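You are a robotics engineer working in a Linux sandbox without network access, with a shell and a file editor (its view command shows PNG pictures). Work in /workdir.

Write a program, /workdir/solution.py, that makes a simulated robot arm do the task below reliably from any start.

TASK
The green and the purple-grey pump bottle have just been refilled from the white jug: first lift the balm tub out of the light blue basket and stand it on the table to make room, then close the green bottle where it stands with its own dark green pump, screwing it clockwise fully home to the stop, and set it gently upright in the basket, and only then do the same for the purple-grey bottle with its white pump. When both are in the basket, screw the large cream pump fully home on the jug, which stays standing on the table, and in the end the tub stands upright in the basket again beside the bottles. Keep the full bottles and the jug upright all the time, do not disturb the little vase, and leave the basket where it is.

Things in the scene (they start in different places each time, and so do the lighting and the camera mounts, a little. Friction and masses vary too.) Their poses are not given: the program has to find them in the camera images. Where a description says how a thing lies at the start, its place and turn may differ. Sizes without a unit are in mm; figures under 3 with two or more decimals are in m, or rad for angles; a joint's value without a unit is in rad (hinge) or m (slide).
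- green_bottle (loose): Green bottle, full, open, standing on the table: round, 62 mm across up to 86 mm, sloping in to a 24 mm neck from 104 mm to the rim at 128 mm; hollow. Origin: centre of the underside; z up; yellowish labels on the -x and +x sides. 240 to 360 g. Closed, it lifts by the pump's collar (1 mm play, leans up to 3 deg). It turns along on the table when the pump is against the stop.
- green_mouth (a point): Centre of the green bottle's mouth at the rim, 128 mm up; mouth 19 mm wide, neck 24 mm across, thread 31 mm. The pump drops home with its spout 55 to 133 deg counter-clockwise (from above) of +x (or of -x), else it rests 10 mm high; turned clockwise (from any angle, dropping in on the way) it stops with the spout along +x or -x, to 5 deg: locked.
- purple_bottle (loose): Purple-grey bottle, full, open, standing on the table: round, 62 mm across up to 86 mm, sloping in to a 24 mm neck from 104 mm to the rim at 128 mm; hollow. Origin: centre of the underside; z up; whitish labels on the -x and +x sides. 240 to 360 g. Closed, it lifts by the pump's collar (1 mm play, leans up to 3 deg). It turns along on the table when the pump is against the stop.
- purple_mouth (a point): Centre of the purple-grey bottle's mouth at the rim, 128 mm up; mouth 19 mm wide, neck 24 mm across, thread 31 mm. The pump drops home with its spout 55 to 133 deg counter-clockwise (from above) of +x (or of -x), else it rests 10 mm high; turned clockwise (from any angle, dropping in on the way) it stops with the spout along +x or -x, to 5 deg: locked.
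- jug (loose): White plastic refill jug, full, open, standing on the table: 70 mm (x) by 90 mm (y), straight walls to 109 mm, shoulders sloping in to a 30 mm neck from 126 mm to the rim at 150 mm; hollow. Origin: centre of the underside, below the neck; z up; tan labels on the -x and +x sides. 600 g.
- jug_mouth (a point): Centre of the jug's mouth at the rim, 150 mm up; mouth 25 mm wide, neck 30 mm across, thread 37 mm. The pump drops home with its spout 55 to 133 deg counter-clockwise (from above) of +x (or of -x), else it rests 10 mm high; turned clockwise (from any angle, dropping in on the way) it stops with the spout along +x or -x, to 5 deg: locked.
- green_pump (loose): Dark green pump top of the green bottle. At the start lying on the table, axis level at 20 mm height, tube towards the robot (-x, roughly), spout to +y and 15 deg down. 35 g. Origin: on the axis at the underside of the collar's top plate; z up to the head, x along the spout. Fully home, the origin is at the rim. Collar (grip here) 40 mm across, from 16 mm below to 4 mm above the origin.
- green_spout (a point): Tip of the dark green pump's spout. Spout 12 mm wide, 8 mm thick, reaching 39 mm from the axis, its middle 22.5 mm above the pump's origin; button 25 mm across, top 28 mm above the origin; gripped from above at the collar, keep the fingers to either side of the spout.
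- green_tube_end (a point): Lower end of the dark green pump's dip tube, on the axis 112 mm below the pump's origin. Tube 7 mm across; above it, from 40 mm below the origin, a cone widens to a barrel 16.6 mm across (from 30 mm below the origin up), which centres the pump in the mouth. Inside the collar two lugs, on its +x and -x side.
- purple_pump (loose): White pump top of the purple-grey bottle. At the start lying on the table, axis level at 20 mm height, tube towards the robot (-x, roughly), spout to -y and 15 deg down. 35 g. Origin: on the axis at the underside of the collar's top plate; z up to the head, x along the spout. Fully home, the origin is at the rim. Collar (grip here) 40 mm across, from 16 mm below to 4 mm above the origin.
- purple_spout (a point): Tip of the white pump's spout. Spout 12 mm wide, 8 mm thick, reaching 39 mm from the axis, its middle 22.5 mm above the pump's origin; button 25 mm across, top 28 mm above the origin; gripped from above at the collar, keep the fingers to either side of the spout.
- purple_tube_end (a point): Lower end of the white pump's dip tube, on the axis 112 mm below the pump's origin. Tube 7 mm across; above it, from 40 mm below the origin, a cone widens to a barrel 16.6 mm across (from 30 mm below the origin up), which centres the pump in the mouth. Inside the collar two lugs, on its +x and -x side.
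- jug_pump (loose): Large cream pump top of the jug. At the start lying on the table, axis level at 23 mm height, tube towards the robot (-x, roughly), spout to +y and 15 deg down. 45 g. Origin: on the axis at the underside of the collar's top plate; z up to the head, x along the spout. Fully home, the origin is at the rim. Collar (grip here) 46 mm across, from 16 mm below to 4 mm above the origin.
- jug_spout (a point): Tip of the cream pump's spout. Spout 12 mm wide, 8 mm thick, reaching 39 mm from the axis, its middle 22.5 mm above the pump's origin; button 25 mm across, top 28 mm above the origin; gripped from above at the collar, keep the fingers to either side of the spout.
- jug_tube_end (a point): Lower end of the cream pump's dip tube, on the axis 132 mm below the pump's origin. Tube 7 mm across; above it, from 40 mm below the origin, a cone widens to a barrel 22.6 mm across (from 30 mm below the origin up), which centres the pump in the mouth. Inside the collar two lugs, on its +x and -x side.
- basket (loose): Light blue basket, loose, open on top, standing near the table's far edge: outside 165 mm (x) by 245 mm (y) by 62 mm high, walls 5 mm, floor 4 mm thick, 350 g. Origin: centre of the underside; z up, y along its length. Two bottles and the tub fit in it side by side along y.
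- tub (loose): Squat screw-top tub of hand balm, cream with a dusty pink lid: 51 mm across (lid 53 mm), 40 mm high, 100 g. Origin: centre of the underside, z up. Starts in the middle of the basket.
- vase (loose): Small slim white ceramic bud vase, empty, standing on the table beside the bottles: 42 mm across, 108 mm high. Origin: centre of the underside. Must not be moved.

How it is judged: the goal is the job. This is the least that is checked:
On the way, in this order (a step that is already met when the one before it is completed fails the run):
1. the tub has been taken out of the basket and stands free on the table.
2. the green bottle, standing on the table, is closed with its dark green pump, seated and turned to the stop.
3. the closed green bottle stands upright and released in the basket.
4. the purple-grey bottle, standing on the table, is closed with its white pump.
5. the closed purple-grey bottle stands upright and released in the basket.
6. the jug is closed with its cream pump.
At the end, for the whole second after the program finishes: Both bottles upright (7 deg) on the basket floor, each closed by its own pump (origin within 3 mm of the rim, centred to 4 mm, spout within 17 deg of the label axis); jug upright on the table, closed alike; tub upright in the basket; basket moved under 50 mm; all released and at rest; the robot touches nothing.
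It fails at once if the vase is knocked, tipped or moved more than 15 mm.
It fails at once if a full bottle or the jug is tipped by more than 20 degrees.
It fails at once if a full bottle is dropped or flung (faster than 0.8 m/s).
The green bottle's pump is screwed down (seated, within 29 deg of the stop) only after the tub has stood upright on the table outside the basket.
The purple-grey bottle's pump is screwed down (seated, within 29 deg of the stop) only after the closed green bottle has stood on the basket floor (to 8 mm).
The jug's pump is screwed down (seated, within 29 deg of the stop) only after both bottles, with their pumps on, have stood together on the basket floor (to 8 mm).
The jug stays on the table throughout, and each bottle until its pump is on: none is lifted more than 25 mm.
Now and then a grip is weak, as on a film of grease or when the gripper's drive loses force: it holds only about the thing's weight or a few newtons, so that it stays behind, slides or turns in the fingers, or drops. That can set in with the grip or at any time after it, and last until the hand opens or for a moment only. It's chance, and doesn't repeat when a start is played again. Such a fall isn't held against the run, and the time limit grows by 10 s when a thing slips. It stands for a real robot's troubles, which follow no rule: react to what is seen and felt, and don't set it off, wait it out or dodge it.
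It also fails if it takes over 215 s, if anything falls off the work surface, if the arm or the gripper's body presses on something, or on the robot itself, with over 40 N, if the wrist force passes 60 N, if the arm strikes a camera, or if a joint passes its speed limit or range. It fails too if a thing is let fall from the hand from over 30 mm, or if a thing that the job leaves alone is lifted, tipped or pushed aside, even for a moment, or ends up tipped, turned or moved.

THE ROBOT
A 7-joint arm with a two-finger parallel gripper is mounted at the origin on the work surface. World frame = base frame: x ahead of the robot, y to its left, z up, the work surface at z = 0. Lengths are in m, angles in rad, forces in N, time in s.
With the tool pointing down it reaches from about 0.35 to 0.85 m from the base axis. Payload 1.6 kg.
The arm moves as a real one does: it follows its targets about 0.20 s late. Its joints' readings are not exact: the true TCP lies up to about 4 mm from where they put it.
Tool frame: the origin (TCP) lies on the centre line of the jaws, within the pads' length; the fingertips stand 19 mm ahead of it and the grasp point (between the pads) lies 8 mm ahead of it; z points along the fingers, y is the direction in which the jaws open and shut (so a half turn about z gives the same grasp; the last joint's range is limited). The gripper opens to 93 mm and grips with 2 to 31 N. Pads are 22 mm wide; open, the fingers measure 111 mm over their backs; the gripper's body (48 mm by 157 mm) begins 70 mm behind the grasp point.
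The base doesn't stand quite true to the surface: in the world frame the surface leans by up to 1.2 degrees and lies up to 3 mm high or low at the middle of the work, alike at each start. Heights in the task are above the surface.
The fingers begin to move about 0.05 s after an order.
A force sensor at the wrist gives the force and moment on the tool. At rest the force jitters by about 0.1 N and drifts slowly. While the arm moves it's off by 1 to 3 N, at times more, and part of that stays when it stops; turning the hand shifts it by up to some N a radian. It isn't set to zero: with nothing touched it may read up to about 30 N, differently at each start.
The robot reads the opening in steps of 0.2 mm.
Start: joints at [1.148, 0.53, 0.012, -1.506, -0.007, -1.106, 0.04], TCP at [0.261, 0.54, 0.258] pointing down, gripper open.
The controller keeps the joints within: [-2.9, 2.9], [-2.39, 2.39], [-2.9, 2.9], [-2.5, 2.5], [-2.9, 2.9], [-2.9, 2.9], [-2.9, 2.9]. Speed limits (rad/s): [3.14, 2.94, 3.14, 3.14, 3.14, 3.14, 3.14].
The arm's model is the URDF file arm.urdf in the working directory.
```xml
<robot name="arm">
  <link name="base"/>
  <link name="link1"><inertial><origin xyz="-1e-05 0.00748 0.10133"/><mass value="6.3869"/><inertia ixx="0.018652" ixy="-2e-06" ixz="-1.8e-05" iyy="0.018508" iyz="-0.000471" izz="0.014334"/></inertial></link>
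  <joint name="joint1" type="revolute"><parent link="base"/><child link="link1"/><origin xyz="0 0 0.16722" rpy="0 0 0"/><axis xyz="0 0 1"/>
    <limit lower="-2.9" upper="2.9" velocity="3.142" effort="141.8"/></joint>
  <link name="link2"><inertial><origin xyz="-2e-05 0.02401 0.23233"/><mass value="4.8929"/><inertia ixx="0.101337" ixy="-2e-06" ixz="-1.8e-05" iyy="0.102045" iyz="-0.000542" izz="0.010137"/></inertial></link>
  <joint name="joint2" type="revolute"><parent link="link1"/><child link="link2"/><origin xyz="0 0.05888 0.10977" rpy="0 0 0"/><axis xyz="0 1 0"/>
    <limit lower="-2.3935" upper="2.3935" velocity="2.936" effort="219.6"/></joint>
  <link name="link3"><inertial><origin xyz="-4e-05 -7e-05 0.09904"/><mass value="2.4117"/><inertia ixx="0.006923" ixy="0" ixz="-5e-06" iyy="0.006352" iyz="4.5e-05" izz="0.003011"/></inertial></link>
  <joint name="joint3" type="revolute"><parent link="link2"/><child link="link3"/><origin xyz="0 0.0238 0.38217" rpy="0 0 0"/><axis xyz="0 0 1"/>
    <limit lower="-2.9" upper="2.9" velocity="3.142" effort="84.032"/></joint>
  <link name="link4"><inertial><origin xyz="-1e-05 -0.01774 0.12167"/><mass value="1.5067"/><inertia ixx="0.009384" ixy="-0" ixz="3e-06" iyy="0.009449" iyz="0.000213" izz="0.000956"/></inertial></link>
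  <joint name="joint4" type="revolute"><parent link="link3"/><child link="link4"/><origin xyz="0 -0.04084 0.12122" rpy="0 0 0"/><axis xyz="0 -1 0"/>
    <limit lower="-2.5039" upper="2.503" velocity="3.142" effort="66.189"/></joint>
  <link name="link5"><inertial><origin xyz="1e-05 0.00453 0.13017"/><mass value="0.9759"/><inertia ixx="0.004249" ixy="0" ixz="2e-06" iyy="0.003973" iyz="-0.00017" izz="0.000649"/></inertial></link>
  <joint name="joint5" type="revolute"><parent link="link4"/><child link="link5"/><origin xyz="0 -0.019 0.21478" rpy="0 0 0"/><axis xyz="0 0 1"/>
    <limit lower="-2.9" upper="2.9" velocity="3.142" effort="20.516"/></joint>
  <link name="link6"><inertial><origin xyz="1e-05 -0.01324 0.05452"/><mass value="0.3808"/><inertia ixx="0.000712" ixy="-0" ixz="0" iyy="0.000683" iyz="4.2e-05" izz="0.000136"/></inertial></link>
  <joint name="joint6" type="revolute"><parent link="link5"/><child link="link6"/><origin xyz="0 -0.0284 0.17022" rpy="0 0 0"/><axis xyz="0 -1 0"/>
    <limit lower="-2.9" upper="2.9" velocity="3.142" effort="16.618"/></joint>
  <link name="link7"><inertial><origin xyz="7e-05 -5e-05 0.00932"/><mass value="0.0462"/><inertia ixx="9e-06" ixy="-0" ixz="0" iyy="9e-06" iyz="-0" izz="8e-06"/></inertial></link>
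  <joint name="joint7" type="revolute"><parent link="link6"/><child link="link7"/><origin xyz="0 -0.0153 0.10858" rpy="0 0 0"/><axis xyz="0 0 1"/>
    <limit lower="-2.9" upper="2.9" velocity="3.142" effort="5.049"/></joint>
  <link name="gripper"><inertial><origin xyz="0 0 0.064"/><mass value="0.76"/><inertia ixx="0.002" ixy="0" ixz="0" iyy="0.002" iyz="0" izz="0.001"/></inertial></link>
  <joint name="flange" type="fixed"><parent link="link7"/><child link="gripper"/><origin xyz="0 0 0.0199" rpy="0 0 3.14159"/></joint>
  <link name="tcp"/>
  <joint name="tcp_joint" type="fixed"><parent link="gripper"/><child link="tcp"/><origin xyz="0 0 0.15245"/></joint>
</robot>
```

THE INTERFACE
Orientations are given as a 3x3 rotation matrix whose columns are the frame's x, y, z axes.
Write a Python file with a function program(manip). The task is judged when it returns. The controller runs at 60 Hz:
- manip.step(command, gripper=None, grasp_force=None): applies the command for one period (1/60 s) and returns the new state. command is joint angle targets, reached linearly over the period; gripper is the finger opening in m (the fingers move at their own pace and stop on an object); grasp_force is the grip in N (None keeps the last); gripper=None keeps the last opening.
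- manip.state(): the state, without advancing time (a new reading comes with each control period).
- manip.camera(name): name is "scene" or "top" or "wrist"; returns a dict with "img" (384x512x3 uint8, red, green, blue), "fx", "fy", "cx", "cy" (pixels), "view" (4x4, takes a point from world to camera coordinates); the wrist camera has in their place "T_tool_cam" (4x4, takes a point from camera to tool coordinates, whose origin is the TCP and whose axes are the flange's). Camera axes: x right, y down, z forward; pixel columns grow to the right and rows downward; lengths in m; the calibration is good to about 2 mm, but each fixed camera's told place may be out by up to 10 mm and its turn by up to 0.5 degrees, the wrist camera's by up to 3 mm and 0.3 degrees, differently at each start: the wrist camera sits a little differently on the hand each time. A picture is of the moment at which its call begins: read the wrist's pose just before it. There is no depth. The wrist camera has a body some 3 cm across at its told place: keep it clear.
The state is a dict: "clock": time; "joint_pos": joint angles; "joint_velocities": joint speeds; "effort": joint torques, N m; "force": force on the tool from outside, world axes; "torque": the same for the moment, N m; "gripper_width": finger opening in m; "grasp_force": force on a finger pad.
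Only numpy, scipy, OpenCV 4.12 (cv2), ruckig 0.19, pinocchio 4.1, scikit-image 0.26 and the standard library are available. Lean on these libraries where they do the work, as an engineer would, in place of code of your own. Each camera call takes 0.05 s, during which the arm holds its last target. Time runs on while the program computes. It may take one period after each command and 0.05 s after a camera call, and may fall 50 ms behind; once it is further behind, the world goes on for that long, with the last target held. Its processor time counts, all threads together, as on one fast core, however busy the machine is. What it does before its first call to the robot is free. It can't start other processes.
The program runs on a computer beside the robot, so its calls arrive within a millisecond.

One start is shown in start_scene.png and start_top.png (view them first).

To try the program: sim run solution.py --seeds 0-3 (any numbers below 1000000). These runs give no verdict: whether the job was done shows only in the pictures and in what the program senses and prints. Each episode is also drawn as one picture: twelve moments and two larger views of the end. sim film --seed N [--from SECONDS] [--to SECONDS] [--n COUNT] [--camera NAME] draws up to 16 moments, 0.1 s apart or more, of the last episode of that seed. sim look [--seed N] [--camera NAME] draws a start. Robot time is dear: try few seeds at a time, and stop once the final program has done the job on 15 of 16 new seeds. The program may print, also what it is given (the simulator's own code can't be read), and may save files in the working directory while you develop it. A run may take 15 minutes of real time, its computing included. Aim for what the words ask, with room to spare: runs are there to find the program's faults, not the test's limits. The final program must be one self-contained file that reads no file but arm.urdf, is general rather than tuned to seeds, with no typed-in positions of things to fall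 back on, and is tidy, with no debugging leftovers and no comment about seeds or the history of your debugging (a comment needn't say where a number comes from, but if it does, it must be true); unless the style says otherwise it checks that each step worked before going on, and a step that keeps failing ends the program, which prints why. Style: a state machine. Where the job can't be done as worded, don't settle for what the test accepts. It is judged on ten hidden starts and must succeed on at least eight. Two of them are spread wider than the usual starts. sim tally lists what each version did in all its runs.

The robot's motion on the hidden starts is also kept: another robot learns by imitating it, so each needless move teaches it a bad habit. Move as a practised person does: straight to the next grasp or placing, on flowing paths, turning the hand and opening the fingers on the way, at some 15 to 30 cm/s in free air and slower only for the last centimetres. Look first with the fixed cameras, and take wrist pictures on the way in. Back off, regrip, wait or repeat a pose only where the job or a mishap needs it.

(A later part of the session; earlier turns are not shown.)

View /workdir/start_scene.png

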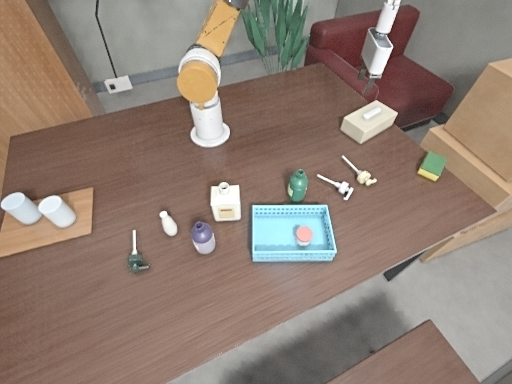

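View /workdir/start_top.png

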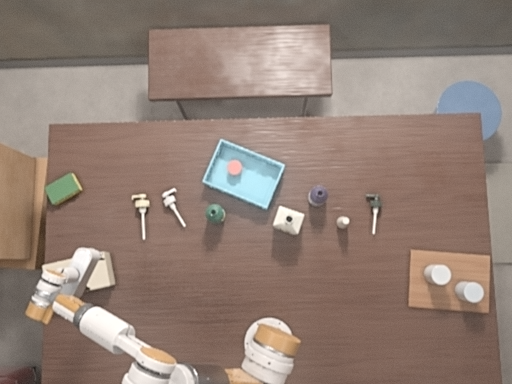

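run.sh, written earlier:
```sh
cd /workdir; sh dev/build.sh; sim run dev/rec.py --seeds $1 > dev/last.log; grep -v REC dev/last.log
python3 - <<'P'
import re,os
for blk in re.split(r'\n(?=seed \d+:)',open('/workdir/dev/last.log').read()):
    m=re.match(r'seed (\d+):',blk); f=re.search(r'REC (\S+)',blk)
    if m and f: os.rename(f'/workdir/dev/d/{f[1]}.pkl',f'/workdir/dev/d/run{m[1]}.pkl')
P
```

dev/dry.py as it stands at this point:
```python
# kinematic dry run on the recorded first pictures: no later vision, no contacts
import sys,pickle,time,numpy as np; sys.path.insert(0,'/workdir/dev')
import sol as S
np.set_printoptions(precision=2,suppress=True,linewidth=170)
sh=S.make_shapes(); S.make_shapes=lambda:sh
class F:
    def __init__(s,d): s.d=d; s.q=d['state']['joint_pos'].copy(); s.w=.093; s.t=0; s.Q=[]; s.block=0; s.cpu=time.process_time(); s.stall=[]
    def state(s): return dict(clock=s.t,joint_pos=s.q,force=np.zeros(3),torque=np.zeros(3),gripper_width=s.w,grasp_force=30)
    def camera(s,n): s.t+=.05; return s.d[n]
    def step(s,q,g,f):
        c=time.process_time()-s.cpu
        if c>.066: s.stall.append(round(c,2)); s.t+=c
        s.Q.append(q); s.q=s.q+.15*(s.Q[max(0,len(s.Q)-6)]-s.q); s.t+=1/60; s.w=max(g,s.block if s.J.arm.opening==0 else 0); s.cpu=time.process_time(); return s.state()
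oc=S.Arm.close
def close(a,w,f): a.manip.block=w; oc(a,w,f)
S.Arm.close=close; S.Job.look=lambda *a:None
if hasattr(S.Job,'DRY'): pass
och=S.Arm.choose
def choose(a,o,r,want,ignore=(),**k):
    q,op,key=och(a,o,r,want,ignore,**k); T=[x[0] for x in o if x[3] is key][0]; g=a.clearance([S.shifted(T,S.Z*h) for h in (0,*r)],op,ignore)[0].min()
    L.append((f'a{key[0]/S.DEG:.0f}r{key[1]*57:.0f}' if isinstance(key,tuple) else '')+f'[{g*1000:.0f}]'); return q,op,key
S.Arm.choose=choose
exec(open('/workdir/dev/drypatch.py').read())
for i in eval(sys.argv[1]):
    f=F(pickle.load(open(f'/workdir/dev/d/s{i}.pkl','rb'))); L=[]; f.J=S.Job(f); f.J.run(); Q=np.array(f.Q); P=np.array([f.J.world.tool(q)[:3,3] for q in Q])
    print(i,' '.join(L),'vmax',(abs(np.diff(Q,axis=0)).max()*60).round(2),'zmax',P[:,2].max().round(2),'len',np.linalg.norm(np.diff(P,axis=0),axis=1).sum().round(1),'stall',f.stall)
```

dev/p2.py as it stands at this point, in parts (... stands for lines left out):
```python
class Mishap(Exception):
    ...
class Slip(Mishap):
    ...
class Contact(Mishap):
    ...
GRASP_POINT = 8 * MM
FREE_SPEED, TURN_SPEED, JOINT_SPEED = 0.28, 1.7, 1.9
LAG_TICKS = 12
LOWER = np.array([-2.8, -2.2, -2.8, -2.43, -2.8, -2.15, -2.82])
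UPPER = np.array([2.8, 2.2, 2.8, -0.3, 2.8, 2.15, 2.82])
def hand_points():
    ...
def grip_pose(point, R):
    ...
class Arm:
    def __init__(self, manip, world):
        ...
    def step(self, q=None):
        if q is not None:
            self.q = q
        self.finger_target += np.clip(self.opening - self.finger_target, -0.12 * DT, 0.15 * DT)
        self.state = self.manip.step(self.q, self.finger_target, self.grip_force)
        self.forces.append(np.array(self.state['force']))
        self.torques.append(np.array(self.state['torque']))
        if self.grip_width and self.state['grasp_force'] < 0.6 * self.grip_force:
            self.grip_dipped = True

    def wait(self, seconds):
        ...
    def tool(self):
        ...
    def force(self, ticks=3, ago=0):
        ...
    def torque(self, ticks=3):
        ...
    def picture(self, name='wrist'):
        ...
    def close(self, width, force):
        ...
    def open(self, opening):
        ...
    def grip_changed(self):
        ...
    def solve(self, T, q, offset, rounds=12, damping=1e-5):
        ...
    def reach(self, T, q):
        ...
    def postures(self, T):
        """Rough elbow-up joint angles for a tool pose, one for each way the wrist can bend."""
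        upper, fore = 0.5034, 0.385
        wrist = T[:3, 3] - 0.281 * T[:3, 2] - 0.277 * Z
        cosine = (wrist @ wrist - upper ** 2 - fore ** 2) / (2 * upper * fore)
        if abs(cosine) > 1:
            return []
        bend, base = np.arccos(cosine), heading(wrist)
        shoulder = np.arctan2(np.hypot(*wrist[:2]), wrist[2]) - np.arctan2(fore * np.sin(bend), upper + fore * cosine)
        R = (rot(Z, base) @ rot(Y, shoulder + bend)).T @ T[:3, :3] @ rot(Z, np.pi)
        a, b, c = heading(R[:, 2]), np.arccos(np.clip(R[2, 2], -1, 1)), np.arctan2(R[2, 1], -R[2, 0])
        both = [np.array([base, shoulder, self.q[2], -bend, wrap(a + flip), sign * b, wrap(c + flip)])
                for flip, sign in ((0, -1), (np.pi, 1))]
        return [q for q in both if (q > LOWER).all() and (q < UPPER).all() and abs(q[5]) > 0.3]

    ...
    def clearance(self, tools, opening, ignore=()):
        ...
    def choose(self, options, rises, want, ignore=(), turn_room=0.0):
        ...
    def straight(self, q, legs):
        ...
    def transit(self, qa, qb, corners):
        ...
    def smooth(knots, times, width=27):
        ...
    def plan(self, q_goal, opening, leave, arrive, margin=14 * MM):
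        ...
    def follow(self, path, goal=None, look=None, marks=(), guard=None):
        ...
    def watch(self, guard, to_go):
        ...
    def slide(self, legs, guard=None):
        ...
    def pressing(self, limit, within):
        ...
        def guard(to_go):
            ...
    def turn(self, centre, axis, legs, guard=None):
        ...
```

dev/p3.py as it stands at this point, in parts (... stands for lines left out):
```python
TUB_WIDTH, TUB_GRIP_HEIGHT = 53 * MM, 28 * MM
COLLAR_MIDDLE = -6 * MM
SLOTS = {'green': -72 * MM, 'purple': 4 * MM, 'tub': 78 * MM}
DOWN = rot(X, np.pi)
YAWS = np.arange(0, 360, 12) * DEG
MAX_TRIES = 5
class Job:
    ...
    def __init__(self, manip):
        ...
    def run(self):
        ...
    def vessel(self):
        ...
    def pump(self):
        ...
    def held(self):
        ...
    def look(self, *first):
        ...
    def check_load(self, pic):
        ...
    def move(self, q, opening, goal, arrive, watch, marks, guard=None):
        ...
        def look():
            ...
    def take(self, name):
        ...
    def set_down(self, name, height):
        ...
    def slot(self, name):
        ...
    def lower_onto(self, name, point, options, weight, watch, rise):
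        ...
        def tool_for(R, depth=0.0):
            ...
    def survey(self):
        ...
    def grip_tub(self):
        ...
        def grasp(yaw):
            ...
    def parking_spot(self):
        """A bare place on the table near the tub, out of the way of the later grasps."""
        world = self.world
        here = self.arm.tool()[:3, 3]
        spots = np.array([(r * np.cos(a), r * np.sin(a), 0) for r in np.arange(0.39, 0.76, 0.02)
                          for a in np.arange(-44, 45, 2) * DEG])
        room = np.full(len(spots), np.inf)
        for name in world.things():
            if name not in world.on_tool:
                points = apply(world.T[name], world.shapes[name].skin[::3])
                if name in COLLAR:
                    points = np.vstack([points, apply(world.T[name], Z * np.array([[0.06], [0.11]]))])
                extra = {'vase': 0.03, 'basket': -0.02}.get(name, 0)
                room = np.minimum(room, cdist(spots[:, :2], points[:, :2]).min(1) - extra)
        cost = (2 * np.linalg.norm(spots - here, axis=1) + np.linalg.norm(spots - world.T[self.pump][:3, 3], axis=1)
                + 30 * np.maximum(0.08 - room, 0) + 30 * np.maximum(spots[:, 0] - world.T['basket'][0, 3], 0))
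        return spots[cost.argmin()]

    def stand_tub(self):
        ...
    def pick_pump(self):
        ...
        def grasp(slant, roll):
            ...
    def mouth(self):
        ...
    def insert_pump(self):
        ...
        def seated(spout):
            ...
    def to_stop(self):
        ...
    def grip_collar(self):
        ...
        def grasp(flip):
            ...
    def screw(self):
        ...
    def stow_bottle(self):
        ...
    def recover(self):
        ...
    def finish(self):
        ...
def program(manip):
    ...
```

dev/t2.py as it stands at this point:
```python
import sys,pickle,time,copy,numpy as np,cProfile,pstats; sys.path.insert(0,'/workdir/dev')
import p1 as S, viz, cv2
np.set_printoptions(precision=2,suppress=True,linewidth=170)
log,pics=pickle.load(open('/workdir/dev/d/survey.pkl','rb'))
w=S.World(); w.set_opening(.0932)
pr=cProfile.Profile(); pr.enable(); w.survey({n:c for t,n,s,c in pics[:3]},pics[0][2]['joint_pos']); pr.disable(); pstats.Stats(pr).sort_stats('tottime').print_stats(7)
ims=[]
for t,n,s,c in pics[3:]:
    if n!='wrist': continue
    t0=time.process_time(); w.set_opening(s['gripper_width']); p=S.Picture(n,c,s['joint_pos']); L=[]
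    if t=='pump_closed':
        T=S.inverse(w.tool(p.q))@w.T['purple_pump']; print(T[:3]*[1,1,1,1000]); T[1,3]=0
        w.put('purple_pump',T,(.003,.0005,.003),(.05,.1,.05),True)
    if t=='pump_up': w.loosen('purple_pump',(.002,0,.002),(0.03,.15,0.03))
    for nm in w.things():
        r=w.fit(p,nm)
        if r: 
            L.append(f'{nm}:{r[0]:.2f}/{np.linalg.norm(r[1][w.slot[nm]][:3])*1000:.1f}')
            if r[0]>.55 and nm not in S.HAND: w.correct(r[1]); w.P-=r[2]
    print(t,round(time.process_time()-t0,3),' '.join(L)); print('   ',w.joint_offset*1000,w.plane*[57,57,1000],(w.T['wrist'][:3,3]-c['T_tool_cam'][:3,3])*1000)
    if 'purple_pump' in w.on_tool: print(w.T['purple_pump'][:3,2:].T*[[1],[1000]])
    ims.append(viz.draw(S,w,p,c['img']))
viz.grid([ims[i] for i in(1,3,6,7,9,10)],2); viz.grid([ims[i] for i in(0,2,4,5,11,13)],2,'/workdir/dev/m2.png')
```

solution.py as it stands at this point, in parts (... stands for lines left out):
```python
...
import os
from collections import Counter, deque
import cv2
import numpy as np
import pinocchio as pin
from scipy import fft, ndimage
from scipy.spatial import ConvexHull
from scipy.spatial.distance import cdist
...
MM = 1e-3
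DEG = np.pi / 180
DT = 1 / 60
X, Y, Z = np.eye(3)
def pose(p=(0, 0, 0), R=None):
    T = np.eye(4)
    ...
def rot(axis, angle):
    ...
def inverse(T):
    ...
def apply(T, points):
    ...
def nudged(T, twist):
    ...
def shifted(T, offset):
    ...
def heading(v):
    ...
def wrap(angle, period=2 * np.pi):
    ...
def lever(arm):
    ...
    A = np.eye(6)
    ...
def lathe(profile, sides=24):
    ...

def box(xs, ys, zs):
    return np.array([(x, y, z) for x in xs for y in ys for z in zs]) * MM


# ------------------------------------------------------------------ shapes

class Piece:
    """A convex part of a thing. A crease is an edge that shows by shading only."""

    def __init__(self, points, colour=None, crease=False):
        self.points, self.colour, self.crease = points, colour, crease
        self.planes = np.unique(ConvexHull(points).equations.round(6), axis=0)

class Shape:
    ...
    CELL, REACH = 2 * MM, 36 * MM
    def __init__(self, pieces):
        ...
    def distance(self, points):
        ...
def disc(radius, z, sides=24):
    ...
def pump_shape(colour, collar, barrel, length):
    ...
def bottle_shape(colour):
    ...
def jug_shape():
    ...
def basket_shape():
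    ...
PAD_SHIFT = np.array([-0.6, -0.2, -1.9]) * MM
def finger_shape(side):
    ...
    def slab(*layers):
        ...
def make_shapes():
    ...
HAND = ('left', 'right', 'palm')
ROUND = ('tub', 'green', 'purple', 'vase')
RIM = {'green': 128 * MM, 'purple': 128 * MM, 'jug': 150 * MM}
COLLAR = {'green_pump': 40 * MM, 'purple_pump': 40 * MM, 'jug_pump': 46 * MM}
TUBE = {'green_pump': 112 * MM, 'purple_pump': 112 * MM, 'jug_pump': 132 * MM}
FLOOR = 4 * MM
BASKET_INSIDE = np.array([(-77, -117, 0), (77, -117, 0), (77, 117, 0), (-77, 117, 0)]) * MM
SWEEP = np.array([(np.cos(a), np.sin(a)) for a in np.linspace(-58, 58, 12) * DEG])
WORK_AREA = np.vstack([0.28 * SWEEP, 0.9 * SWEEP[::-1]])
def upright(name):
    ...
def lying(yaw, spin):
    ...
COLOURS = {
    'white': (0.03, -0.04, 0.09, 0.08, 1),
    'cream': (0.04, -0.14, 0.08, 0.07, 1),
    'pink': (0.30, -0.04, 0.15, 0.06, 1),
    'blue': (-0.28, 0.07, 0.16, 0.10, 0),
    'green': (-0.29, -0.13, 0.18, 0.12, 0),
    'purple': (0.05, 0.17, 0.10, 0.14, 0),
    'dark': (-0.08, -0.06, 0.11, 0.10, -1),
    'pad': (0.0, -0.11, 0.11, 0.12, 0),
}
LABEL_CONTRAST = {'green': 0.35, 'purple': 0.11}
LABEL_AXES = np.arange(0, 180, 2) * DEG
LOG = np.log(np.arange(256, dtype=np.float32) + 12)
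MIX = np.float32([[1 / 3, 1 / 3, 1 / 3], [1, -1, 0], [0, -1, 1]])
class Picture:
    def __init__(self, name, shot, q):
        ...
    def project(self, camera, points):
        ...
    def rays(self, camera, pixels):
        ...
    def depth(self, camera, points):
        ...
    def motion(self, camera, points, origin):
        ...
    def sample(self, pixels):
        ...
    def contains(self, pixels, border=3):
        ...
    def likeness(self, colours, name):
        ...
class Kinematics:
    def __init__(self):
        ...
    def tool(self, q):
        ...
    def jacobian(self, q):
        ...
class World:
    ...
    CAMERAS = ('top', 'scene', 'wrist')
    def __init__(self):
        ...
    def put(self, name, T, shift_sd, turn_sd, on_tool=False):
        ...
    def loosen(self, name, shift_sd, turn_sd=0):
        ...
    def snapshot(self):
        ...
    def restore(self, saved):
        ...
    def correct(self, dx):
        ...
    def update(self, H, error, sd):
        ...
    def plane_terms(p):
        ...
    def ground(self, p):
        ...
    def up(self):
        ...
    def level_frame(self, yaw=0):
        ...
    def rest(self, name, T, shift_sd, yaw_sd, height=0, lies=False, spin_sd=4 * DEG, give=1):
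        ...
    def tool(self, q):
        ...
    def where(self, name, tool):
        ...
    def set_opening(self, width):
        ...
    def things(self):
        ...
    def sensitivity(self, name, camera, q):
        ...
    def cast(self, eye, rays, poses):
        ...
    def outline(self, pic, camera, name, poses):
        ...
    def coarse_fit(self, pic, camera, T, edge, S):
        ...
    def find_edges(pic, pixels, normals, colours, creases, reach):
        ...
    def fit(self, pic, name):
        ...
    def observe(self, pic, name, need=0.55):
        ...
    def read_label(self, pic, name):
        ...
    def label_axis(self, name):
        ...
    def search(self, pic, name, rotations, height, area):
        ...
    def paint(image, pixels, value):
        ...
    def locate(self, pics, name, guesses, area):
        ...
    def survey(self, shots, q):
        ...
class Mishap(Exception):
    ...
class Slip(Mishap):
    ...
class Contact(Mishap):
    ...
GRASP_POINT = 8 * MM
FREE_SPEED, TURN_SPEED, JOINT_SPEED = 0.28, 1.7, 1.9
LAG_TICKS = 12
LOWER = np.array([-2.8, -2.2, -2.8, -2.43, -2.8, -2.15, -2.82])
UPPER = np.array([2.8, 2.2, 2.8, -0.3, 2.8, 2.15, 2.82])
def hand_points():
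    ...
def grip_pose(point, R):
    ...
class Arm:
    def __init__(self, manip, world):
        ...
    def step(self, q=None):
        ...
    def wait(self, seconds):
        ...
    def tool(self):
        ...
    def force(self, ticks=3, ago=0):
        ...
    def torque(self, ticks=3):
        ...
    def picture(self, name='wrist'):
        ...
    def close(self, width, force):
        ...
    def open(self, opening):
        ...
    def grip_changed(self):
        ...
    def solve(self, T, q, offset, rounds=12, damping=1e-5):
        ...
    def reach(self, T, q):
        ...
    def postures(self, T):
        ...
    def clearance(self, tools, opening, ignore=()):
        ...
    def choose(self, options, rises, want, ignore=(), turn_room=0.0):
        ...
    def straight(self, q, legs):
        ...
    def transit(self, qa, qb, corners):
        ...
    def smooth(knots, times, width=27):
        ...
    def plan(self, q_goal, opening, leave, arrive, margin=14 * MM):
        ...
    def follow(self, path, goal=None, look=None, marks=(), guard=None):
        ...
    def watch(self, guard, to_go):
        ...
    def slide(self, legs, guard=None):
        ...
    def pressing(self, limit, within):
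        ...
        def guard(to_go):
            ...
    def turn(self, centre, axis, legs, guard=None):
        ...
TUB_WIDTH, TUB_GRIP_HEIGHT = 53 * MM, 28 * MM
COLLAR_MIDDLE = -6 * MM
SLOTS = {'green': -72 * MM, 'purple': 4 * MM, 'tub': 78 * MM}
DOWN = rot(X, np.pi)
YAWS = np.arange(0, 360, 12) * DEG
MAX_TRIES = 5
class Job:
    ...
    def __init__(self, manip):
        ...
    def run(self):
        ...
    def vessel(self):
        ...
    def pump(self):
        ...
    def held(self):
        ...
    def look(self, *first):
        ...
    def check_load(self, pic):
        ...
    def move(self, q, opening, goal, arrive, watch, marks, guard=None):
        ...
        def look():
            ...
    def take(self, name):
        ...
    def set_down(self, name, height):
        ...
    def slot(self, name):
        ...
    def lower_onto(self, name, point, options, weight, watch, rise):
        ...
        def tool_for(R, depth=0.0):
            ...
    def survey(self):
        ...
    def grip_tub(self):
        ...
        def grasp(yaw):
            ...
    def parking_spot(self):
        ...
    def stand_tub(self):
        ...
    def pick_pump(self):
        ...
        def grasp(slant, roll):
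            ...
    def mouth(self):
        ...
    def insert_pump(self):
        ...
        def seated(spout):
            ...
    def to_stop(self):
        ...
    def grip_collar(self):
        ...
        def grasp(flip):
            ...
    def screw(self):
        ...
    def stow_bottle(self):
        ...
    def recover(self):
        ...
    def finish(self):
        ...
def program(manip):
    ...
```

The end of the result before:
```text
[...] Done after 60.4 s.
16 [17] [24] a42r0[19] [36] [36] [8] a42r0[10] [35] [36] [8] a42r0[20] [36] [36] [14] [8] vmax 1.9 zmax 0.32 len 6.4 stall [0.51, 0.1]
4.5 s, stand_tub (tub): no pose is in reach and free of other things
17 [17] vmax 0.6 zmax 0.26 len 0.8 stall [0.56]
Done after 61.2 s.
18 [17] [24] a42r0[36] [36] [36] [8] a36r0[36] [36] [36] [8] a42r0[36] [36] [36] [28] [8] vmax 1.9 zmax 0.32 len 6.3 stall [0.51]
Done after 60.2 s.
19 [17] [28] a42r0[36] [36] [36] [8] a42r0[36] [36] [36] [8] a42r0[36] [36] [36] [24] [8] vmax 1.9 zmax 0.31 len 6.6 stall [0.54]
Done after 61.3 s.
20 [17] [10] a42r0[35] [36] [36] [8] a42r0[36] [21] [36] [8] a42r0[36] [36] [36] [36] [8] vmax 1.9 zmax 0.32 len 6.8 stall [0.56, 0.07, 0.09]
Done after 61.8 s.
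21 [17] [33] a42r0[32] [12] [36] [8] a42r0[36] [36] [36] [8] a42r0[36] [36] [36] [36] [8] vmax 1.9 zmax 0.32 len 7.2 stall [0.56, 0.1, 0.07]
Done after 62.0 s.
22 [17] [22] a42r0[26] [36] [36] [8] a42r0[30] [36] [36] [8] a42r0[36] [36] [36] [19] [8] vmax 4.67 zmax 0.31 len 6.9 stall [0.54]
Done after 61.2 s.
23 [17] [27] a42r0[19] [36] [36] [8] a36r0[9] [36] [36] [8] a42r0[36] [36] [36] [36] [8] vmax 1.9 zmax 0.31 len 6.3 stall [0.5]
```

```bash
cd /workdir; cat > dev/dbg.py <<'E'
import sys; sys.argv=['','[]']; exec(open('/workdir/dev/dry.py').read())
for i in (12,17,22,7):
    f=F(pickle.load(open(f'/workdir/dev/d/s{i}.pkl','rb'))); L=[]; f.J=S.Job(f); f.J.run(); Q=np.array(f.Q); w=f.J.world
    k=abs(np.diff(Q,axis=0)).max(1).argmax(); print(i,k/60,Q[k],Q[k+1]); print({n:w.T[n][:3,3].round(3).tolist() for n in w.things()})
    if i==17: print(f.J.parking_spot())
E
OMP_NUM_THREADS=1 python3 dev/dbg.py
```

```text
51.3 s, grip_tub (tub): no pose is in reach and free of other things
12 11.3 [-0.14  0.19  0.01 -2.21  1.4  -0.11 -1.3 ] [-0.13  0.19  0.01 -2.21  1.38 -0.1  -1.27]
{'basket': [0.557, 0.122, 0.001], 'tub': [0.401, 0.085, -0.0], 'green': [0.565, 0.051, 0.004], 'purple': [0.557, 0.126, 0.005], 'jug': [0.454, -0.175, -0.002], 'jug_pump': [0.453, -0.176, 0.148], 'purple_pump': [0.556, 0.125, 0.13], 'green_pump': [0.565, 0.05, 0.129], 'vase': [0.473, -0.282, -0.003], 'left': [0.0, -0.046, 0.0], 'right': [0.0, 0.046, 0.0], 'palm': [0.0, 0.0, 0.0]}
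4.5 s, stand_tub (tub): no pose is in reach and free of other things
17 1.6666666666666667 [ 0.44  0.41  0.01 -2.01 -0.   -0.72  0.08] [ 0.43  0.42  0.01 -2.01 -0.   -0.72  0.08]
{'basket': [0.559, -0.094, -0.001], 'tub': [0.0, -0.0, 0.036], 'green': [0.541, 0.152, 0.0], 'purple': [0.425, 0.047, -0.0], 'jug': [0.411, -0.241, -0.002], 'jug_pump': [0.495, 0.378, 0.024], 'purple_pump': [0.487, 0.281, 0.021], 'green_pump': [0.468, -0.378, 0.018], 'vase': [0.51, -0.258, -0.002], 'left': [0.0, -0.046, 0.0], 'right': [0.0, 0.046, 0.0], 'palm': [0.0, 0.0, 0.0]}
[ 0.28 -0.27  0.  ]
Done after 62.0 s.
22 31.133333333333333 [-0.48  0.43  0.01 -2.15  0.01 -0.57  0.01] [-0.48  0.43  0.01 -2.15  0.01 -0.57 -0.07]
{'basket': [0.645, 0.009, 0.001], 'tub': [0.703, -0.043, 0.004], 'green': [0.591, 0.057, 0.005], 'purple': [0.648, 0.006, 0.004], 'jug': [0.446, -0.076, -0.001], 'jug_pump': [0.446, -0.078, 0.149], 'purple_pump': [0.647, 0.005, 0.129], 'green_pump': [0.591, 0.056, 0.13], 'vase': [0.48, -0.246, -0.003], 'left': [0.0, -0.046, 0.0], 'right': [0.0, 0.046, 0.0], 'palm': [0.0, 0.0, 0.0]}
Done after 62.6 s.
7 50.21666666666667 [-0.02  0.55  0.01 -1.69  0.27 -1.2  -1.17] [-0.02  0.55  0.01 -1.7   0.27 -1.19 -1.14]
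{'basket': [0.624, -0.064, -0.0], 'tub': [0.7, -0.047, 0.003], 'green': [0.554, -0.081, 0.003], 'purple': [0.628, -0.063, 0.003], 'jug': [0.473, 0.066, 0.001], 'jug_pump': [0.473, 0.065, 0.151], 'purple_pump': [0.628, -0.064, 0.129], 'green_pump': [0.554, -0.082, 0.129], 'vase': [0.508, -0.275, -0.002], 'left': [0.0, -0.046, 0.0], 'right': [0.0, 0.046, 0.0], 'palm': [0.0, 0.0, 0.0]}
```

```bash
cd /workdir; python3 - <<'E'
s=open('dev/p2.py').read()
s=s.replace("and abs(q[5]) > 0.3]","and abs(q[5]) > least_bend]").replace("        return [q for q in both","        least_bend = 0.08 if T[2, 2] < -0.99 else 0.35\n        return [q for q in both")
s=s.replace("            self.q = q\n        self.finger","            self.q = self.q + (q - self.q) / max(1, np.abs(q - self.q).max() / (2.4 * DT))\n        self.finger")
open('dev/p2.py','w').write(s)
s=open('dev/p3.py').read()
s=s.replace("np.arange(0.39, 0.76, 0.02)","np.arange(0.42, 0.76, 0.02)")
open('dev/p3.py','w').write(s)
E
sh dev/run.sh 1
```

```text
seed 1: ran (71.71 s, 0.38 s of it while the program computed)
  peaks (forces smoothed over 0.04 s; joint_speed as a share of its limit): {'wrist_N': 16.59, 'joint_speed': 0.75}
  printed:
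    screw green height [-0.1  0.7  2.2] angle 85.33295639150988 18.0083
    screw purple height [-1.6 -0.3  3.4] angle 114.30676882422829 40.3417
    screw jug height [-0.3 -0.4  3.3] angle 120.3975525489331 59.525
    Done after 70.3 s.
    survey@0.0 grip_tub@0.4 stand_tub@4.7 pick_pump@7.4 insert_pump@10.2 grip_collar@14.8 screw@18.0 stow_bottle@20.7 pick_pump@23.9 insert_pump@26.8 grip_collar@34.8 screw@40.3 stow_bottle@43.4 pick_pump@46.5 insert_pump@50.1 grip_collar@54.9 screw@59.5 grip_tub@62.7 stand_tub@66.1 finish@69.1
seed 1 drawn, picture: /workdir/pics/film_28_1.png
1 run
```

View /workdir/pics/film_28_1.png

```bash
cd /workdir; python3 -c "import matplotlib" 2>&1; cat > dev/rep.py <<'E'
import sys,pickle,numpy as np,cv2; sys.path.insert(0,'/workdir/dev')
import sol as S, viz
np.set_printoptions(precision=2,suppress=True,linewidth=190)
def load(seed): return pickle.load(open(f'/workdir/dev/d/run{seed}.pkl','rb'))
def shapes():
    import os,hashlib
    src=open('/workdir/dev/sol.py').read(); k=hashlib.md5(src[src.index('class Piece'):src.index('HAND = ')].encode()).hexdigest(); f=f'/workdir/dev/d/sh_{k}.pkl'
    if not os.path.exists(f): pickle.dump(MK(),open(f,'wb'))
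    return pickle.load(open(f,'rb'))
MK=S.make_shapes; SH=shapes(); S.make_shapes=lambda:dict(SH)
def plot(t,series,H=170,W=1800,marks=()):
    rows=[]
    for name,Yv in series:
        Yv=np.array(Yv,float).reshape(len(t),-1); im=np.full((H,W,3),255,np.uint8); lo,hi=Yv.min(),Yv.max()+1e-9; x=(t-t[0])/(t[-1]-t[0])*(W-1)
        for s in np.arange(np.ceil(t[0]),t[-1],1 if t[-1]-t[0]<30 else 5):
            u=int((s-t[0])/(t[-1]-t[0])*W); cv2.line(im,(u,0),(u,H),(225,225,225)); cv2.putText(im,f'{s:.0f}',(u,H-3),0,.35,(90,90,90))
        for s,n,*_ in marks:
            u=int((s-t[0])/(t[-1]-t[0])*W); cv2.line(im,(u,0),(u,H),(150,200,200)); cv2.putText(im,n[:7],(u,24),0,.35,(0,90,90))
        if lo<0<hi: v=int(H-4-(0-lo)/(hi-lo)*(H-8)); cv2.line(im,(0,v),(W,v),(200,200,200))
        for y,c in zip(Yv.T,[(0,0,220),(0,150,0),(220,0,0),(0,0,0),(200,0,200),(0,180,200),(200,200,0)]): cv2.polylines(im,[np.c_[x,H-4-(y-lo)/(hi-lo)*(H-8)].astype(np.int32)],False,c)
        cv2.putText(im,f'{name} [{lo:.3f},{hi:.3f}]',(3,11),0,.45,(0,0,0)); im[-1]=0; rows.append(im)
    return np.vstack(rows)
def signals(R,a=0,b=999):
    st=[s for q,g,s in R['steps'] if a<=s['clock']<=b]; K=S.Kinematics(); t=np.array([s['clock'] for s in st]); P=np.array([K.tool(s['joint_pos'])[:3,3] for s in st]); g=lambda k:np.array([s[k] for s in st])
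    return plot(t,[('z',P[:,2]),('speed',np.r_[0,np.linalg.norm(np.diff(P,axis=0),axis=1)/np.diff(t)]),('F',g('force')-g('force')[:5].mean(0)),('Mz',g('torque')[:,2]),('q5-7',g('joint_pos')[:,4:]),('w,f',np.c_[g('gripper_width')*1000,g('grasp_force')])],marks=R['notes'])
def sheet(R,a=0,b=999,k=1,nc=4,crop=None):
    w=S.World(); ims=[]
    for i,(n,st,c,s0,s1) in enumerate(R['pics']):
        if i>2 and a<=st['clock']<=b:
            w.restore(s1 or s0); w.set_opening(st['gripper_width']); im=viz.draw(S,w,S.Picture(n,c,st['joint_pos']),c['img'],k)
            if crop: im=im[k*crop[1]:k*crop[3],k*crop[0]:k*crop[2]].copy()
            cv2.putText(im,f"{i} {st['clock']:.1f}",(3,14),0,.5,(0,255,0)); 
            cv2.putText(im,' '.join(f"{nm[:1]+nm[-1:]}:{r:.2f}" for j,_,nm,r in R['fits'] if j==i and r is not None)[-70:],(3,30),0,.42,(255,255,255)); ims.append(im)
    viz.grid(ims,nc)
if __name__=='__main__':
    R=load(sys.argv[2]); a=[eval(x) for x in sys.argv[3:]]
    if sys.argv[1]=='sig': cv2.imwrite('/workdir/dev/m2.png',signals(R,*a)); print([(round(t,1),l) for t,n,v,l in R['notes'] if n=='insert_pump' or n=='grip_tub'])
    else: sheet(R,*a)
E
python3 dev/rep.py sig 1; python3 dev/rep.py pic 1 7 40 1 5
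```

View /workdir/dev/m2.png

View /workdir/dev/m.png

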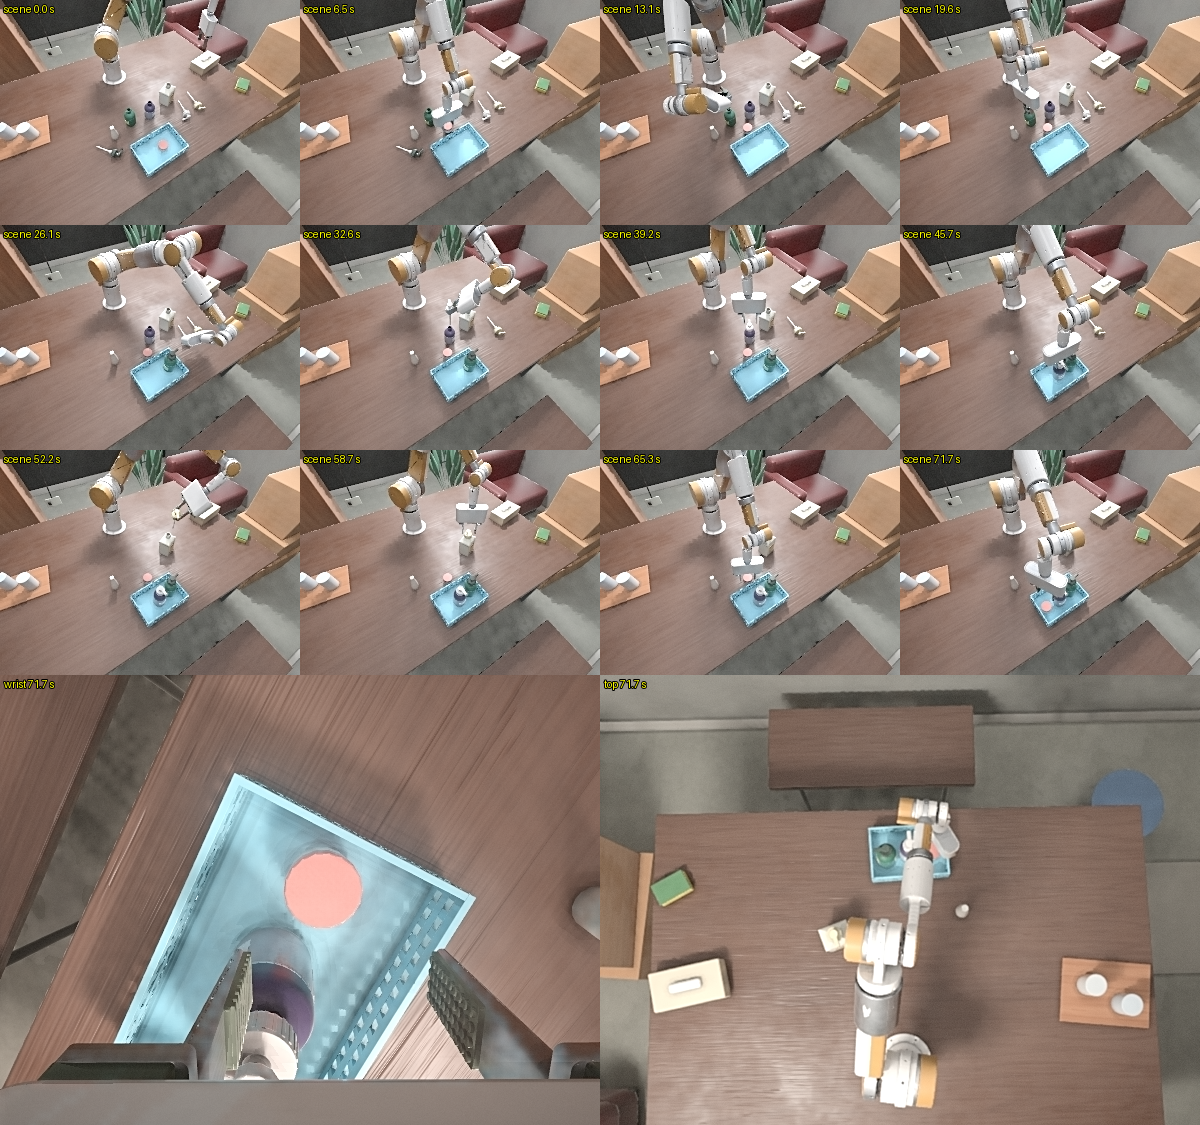

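```text
Traceback (most recent call last):
  File "<string>", line 1, in <module>
    import matplotlib
ModuleNotFoundError: No module named 'matplotlib'
[(0.4, {'green': np.int64(108), 'purple': np.int64(36)}), (10.2, {'green': np.int64(108), 'purple': np.int64(36)}), (26.8, {'green': np.int64(106), 'purple': np.int64(36)}), (50.1, {'green': np.int64(106), 'purple': np.int64(36)}), (62.7, {'green': np.int64(106), 'purple': np.int64(36)})]
```

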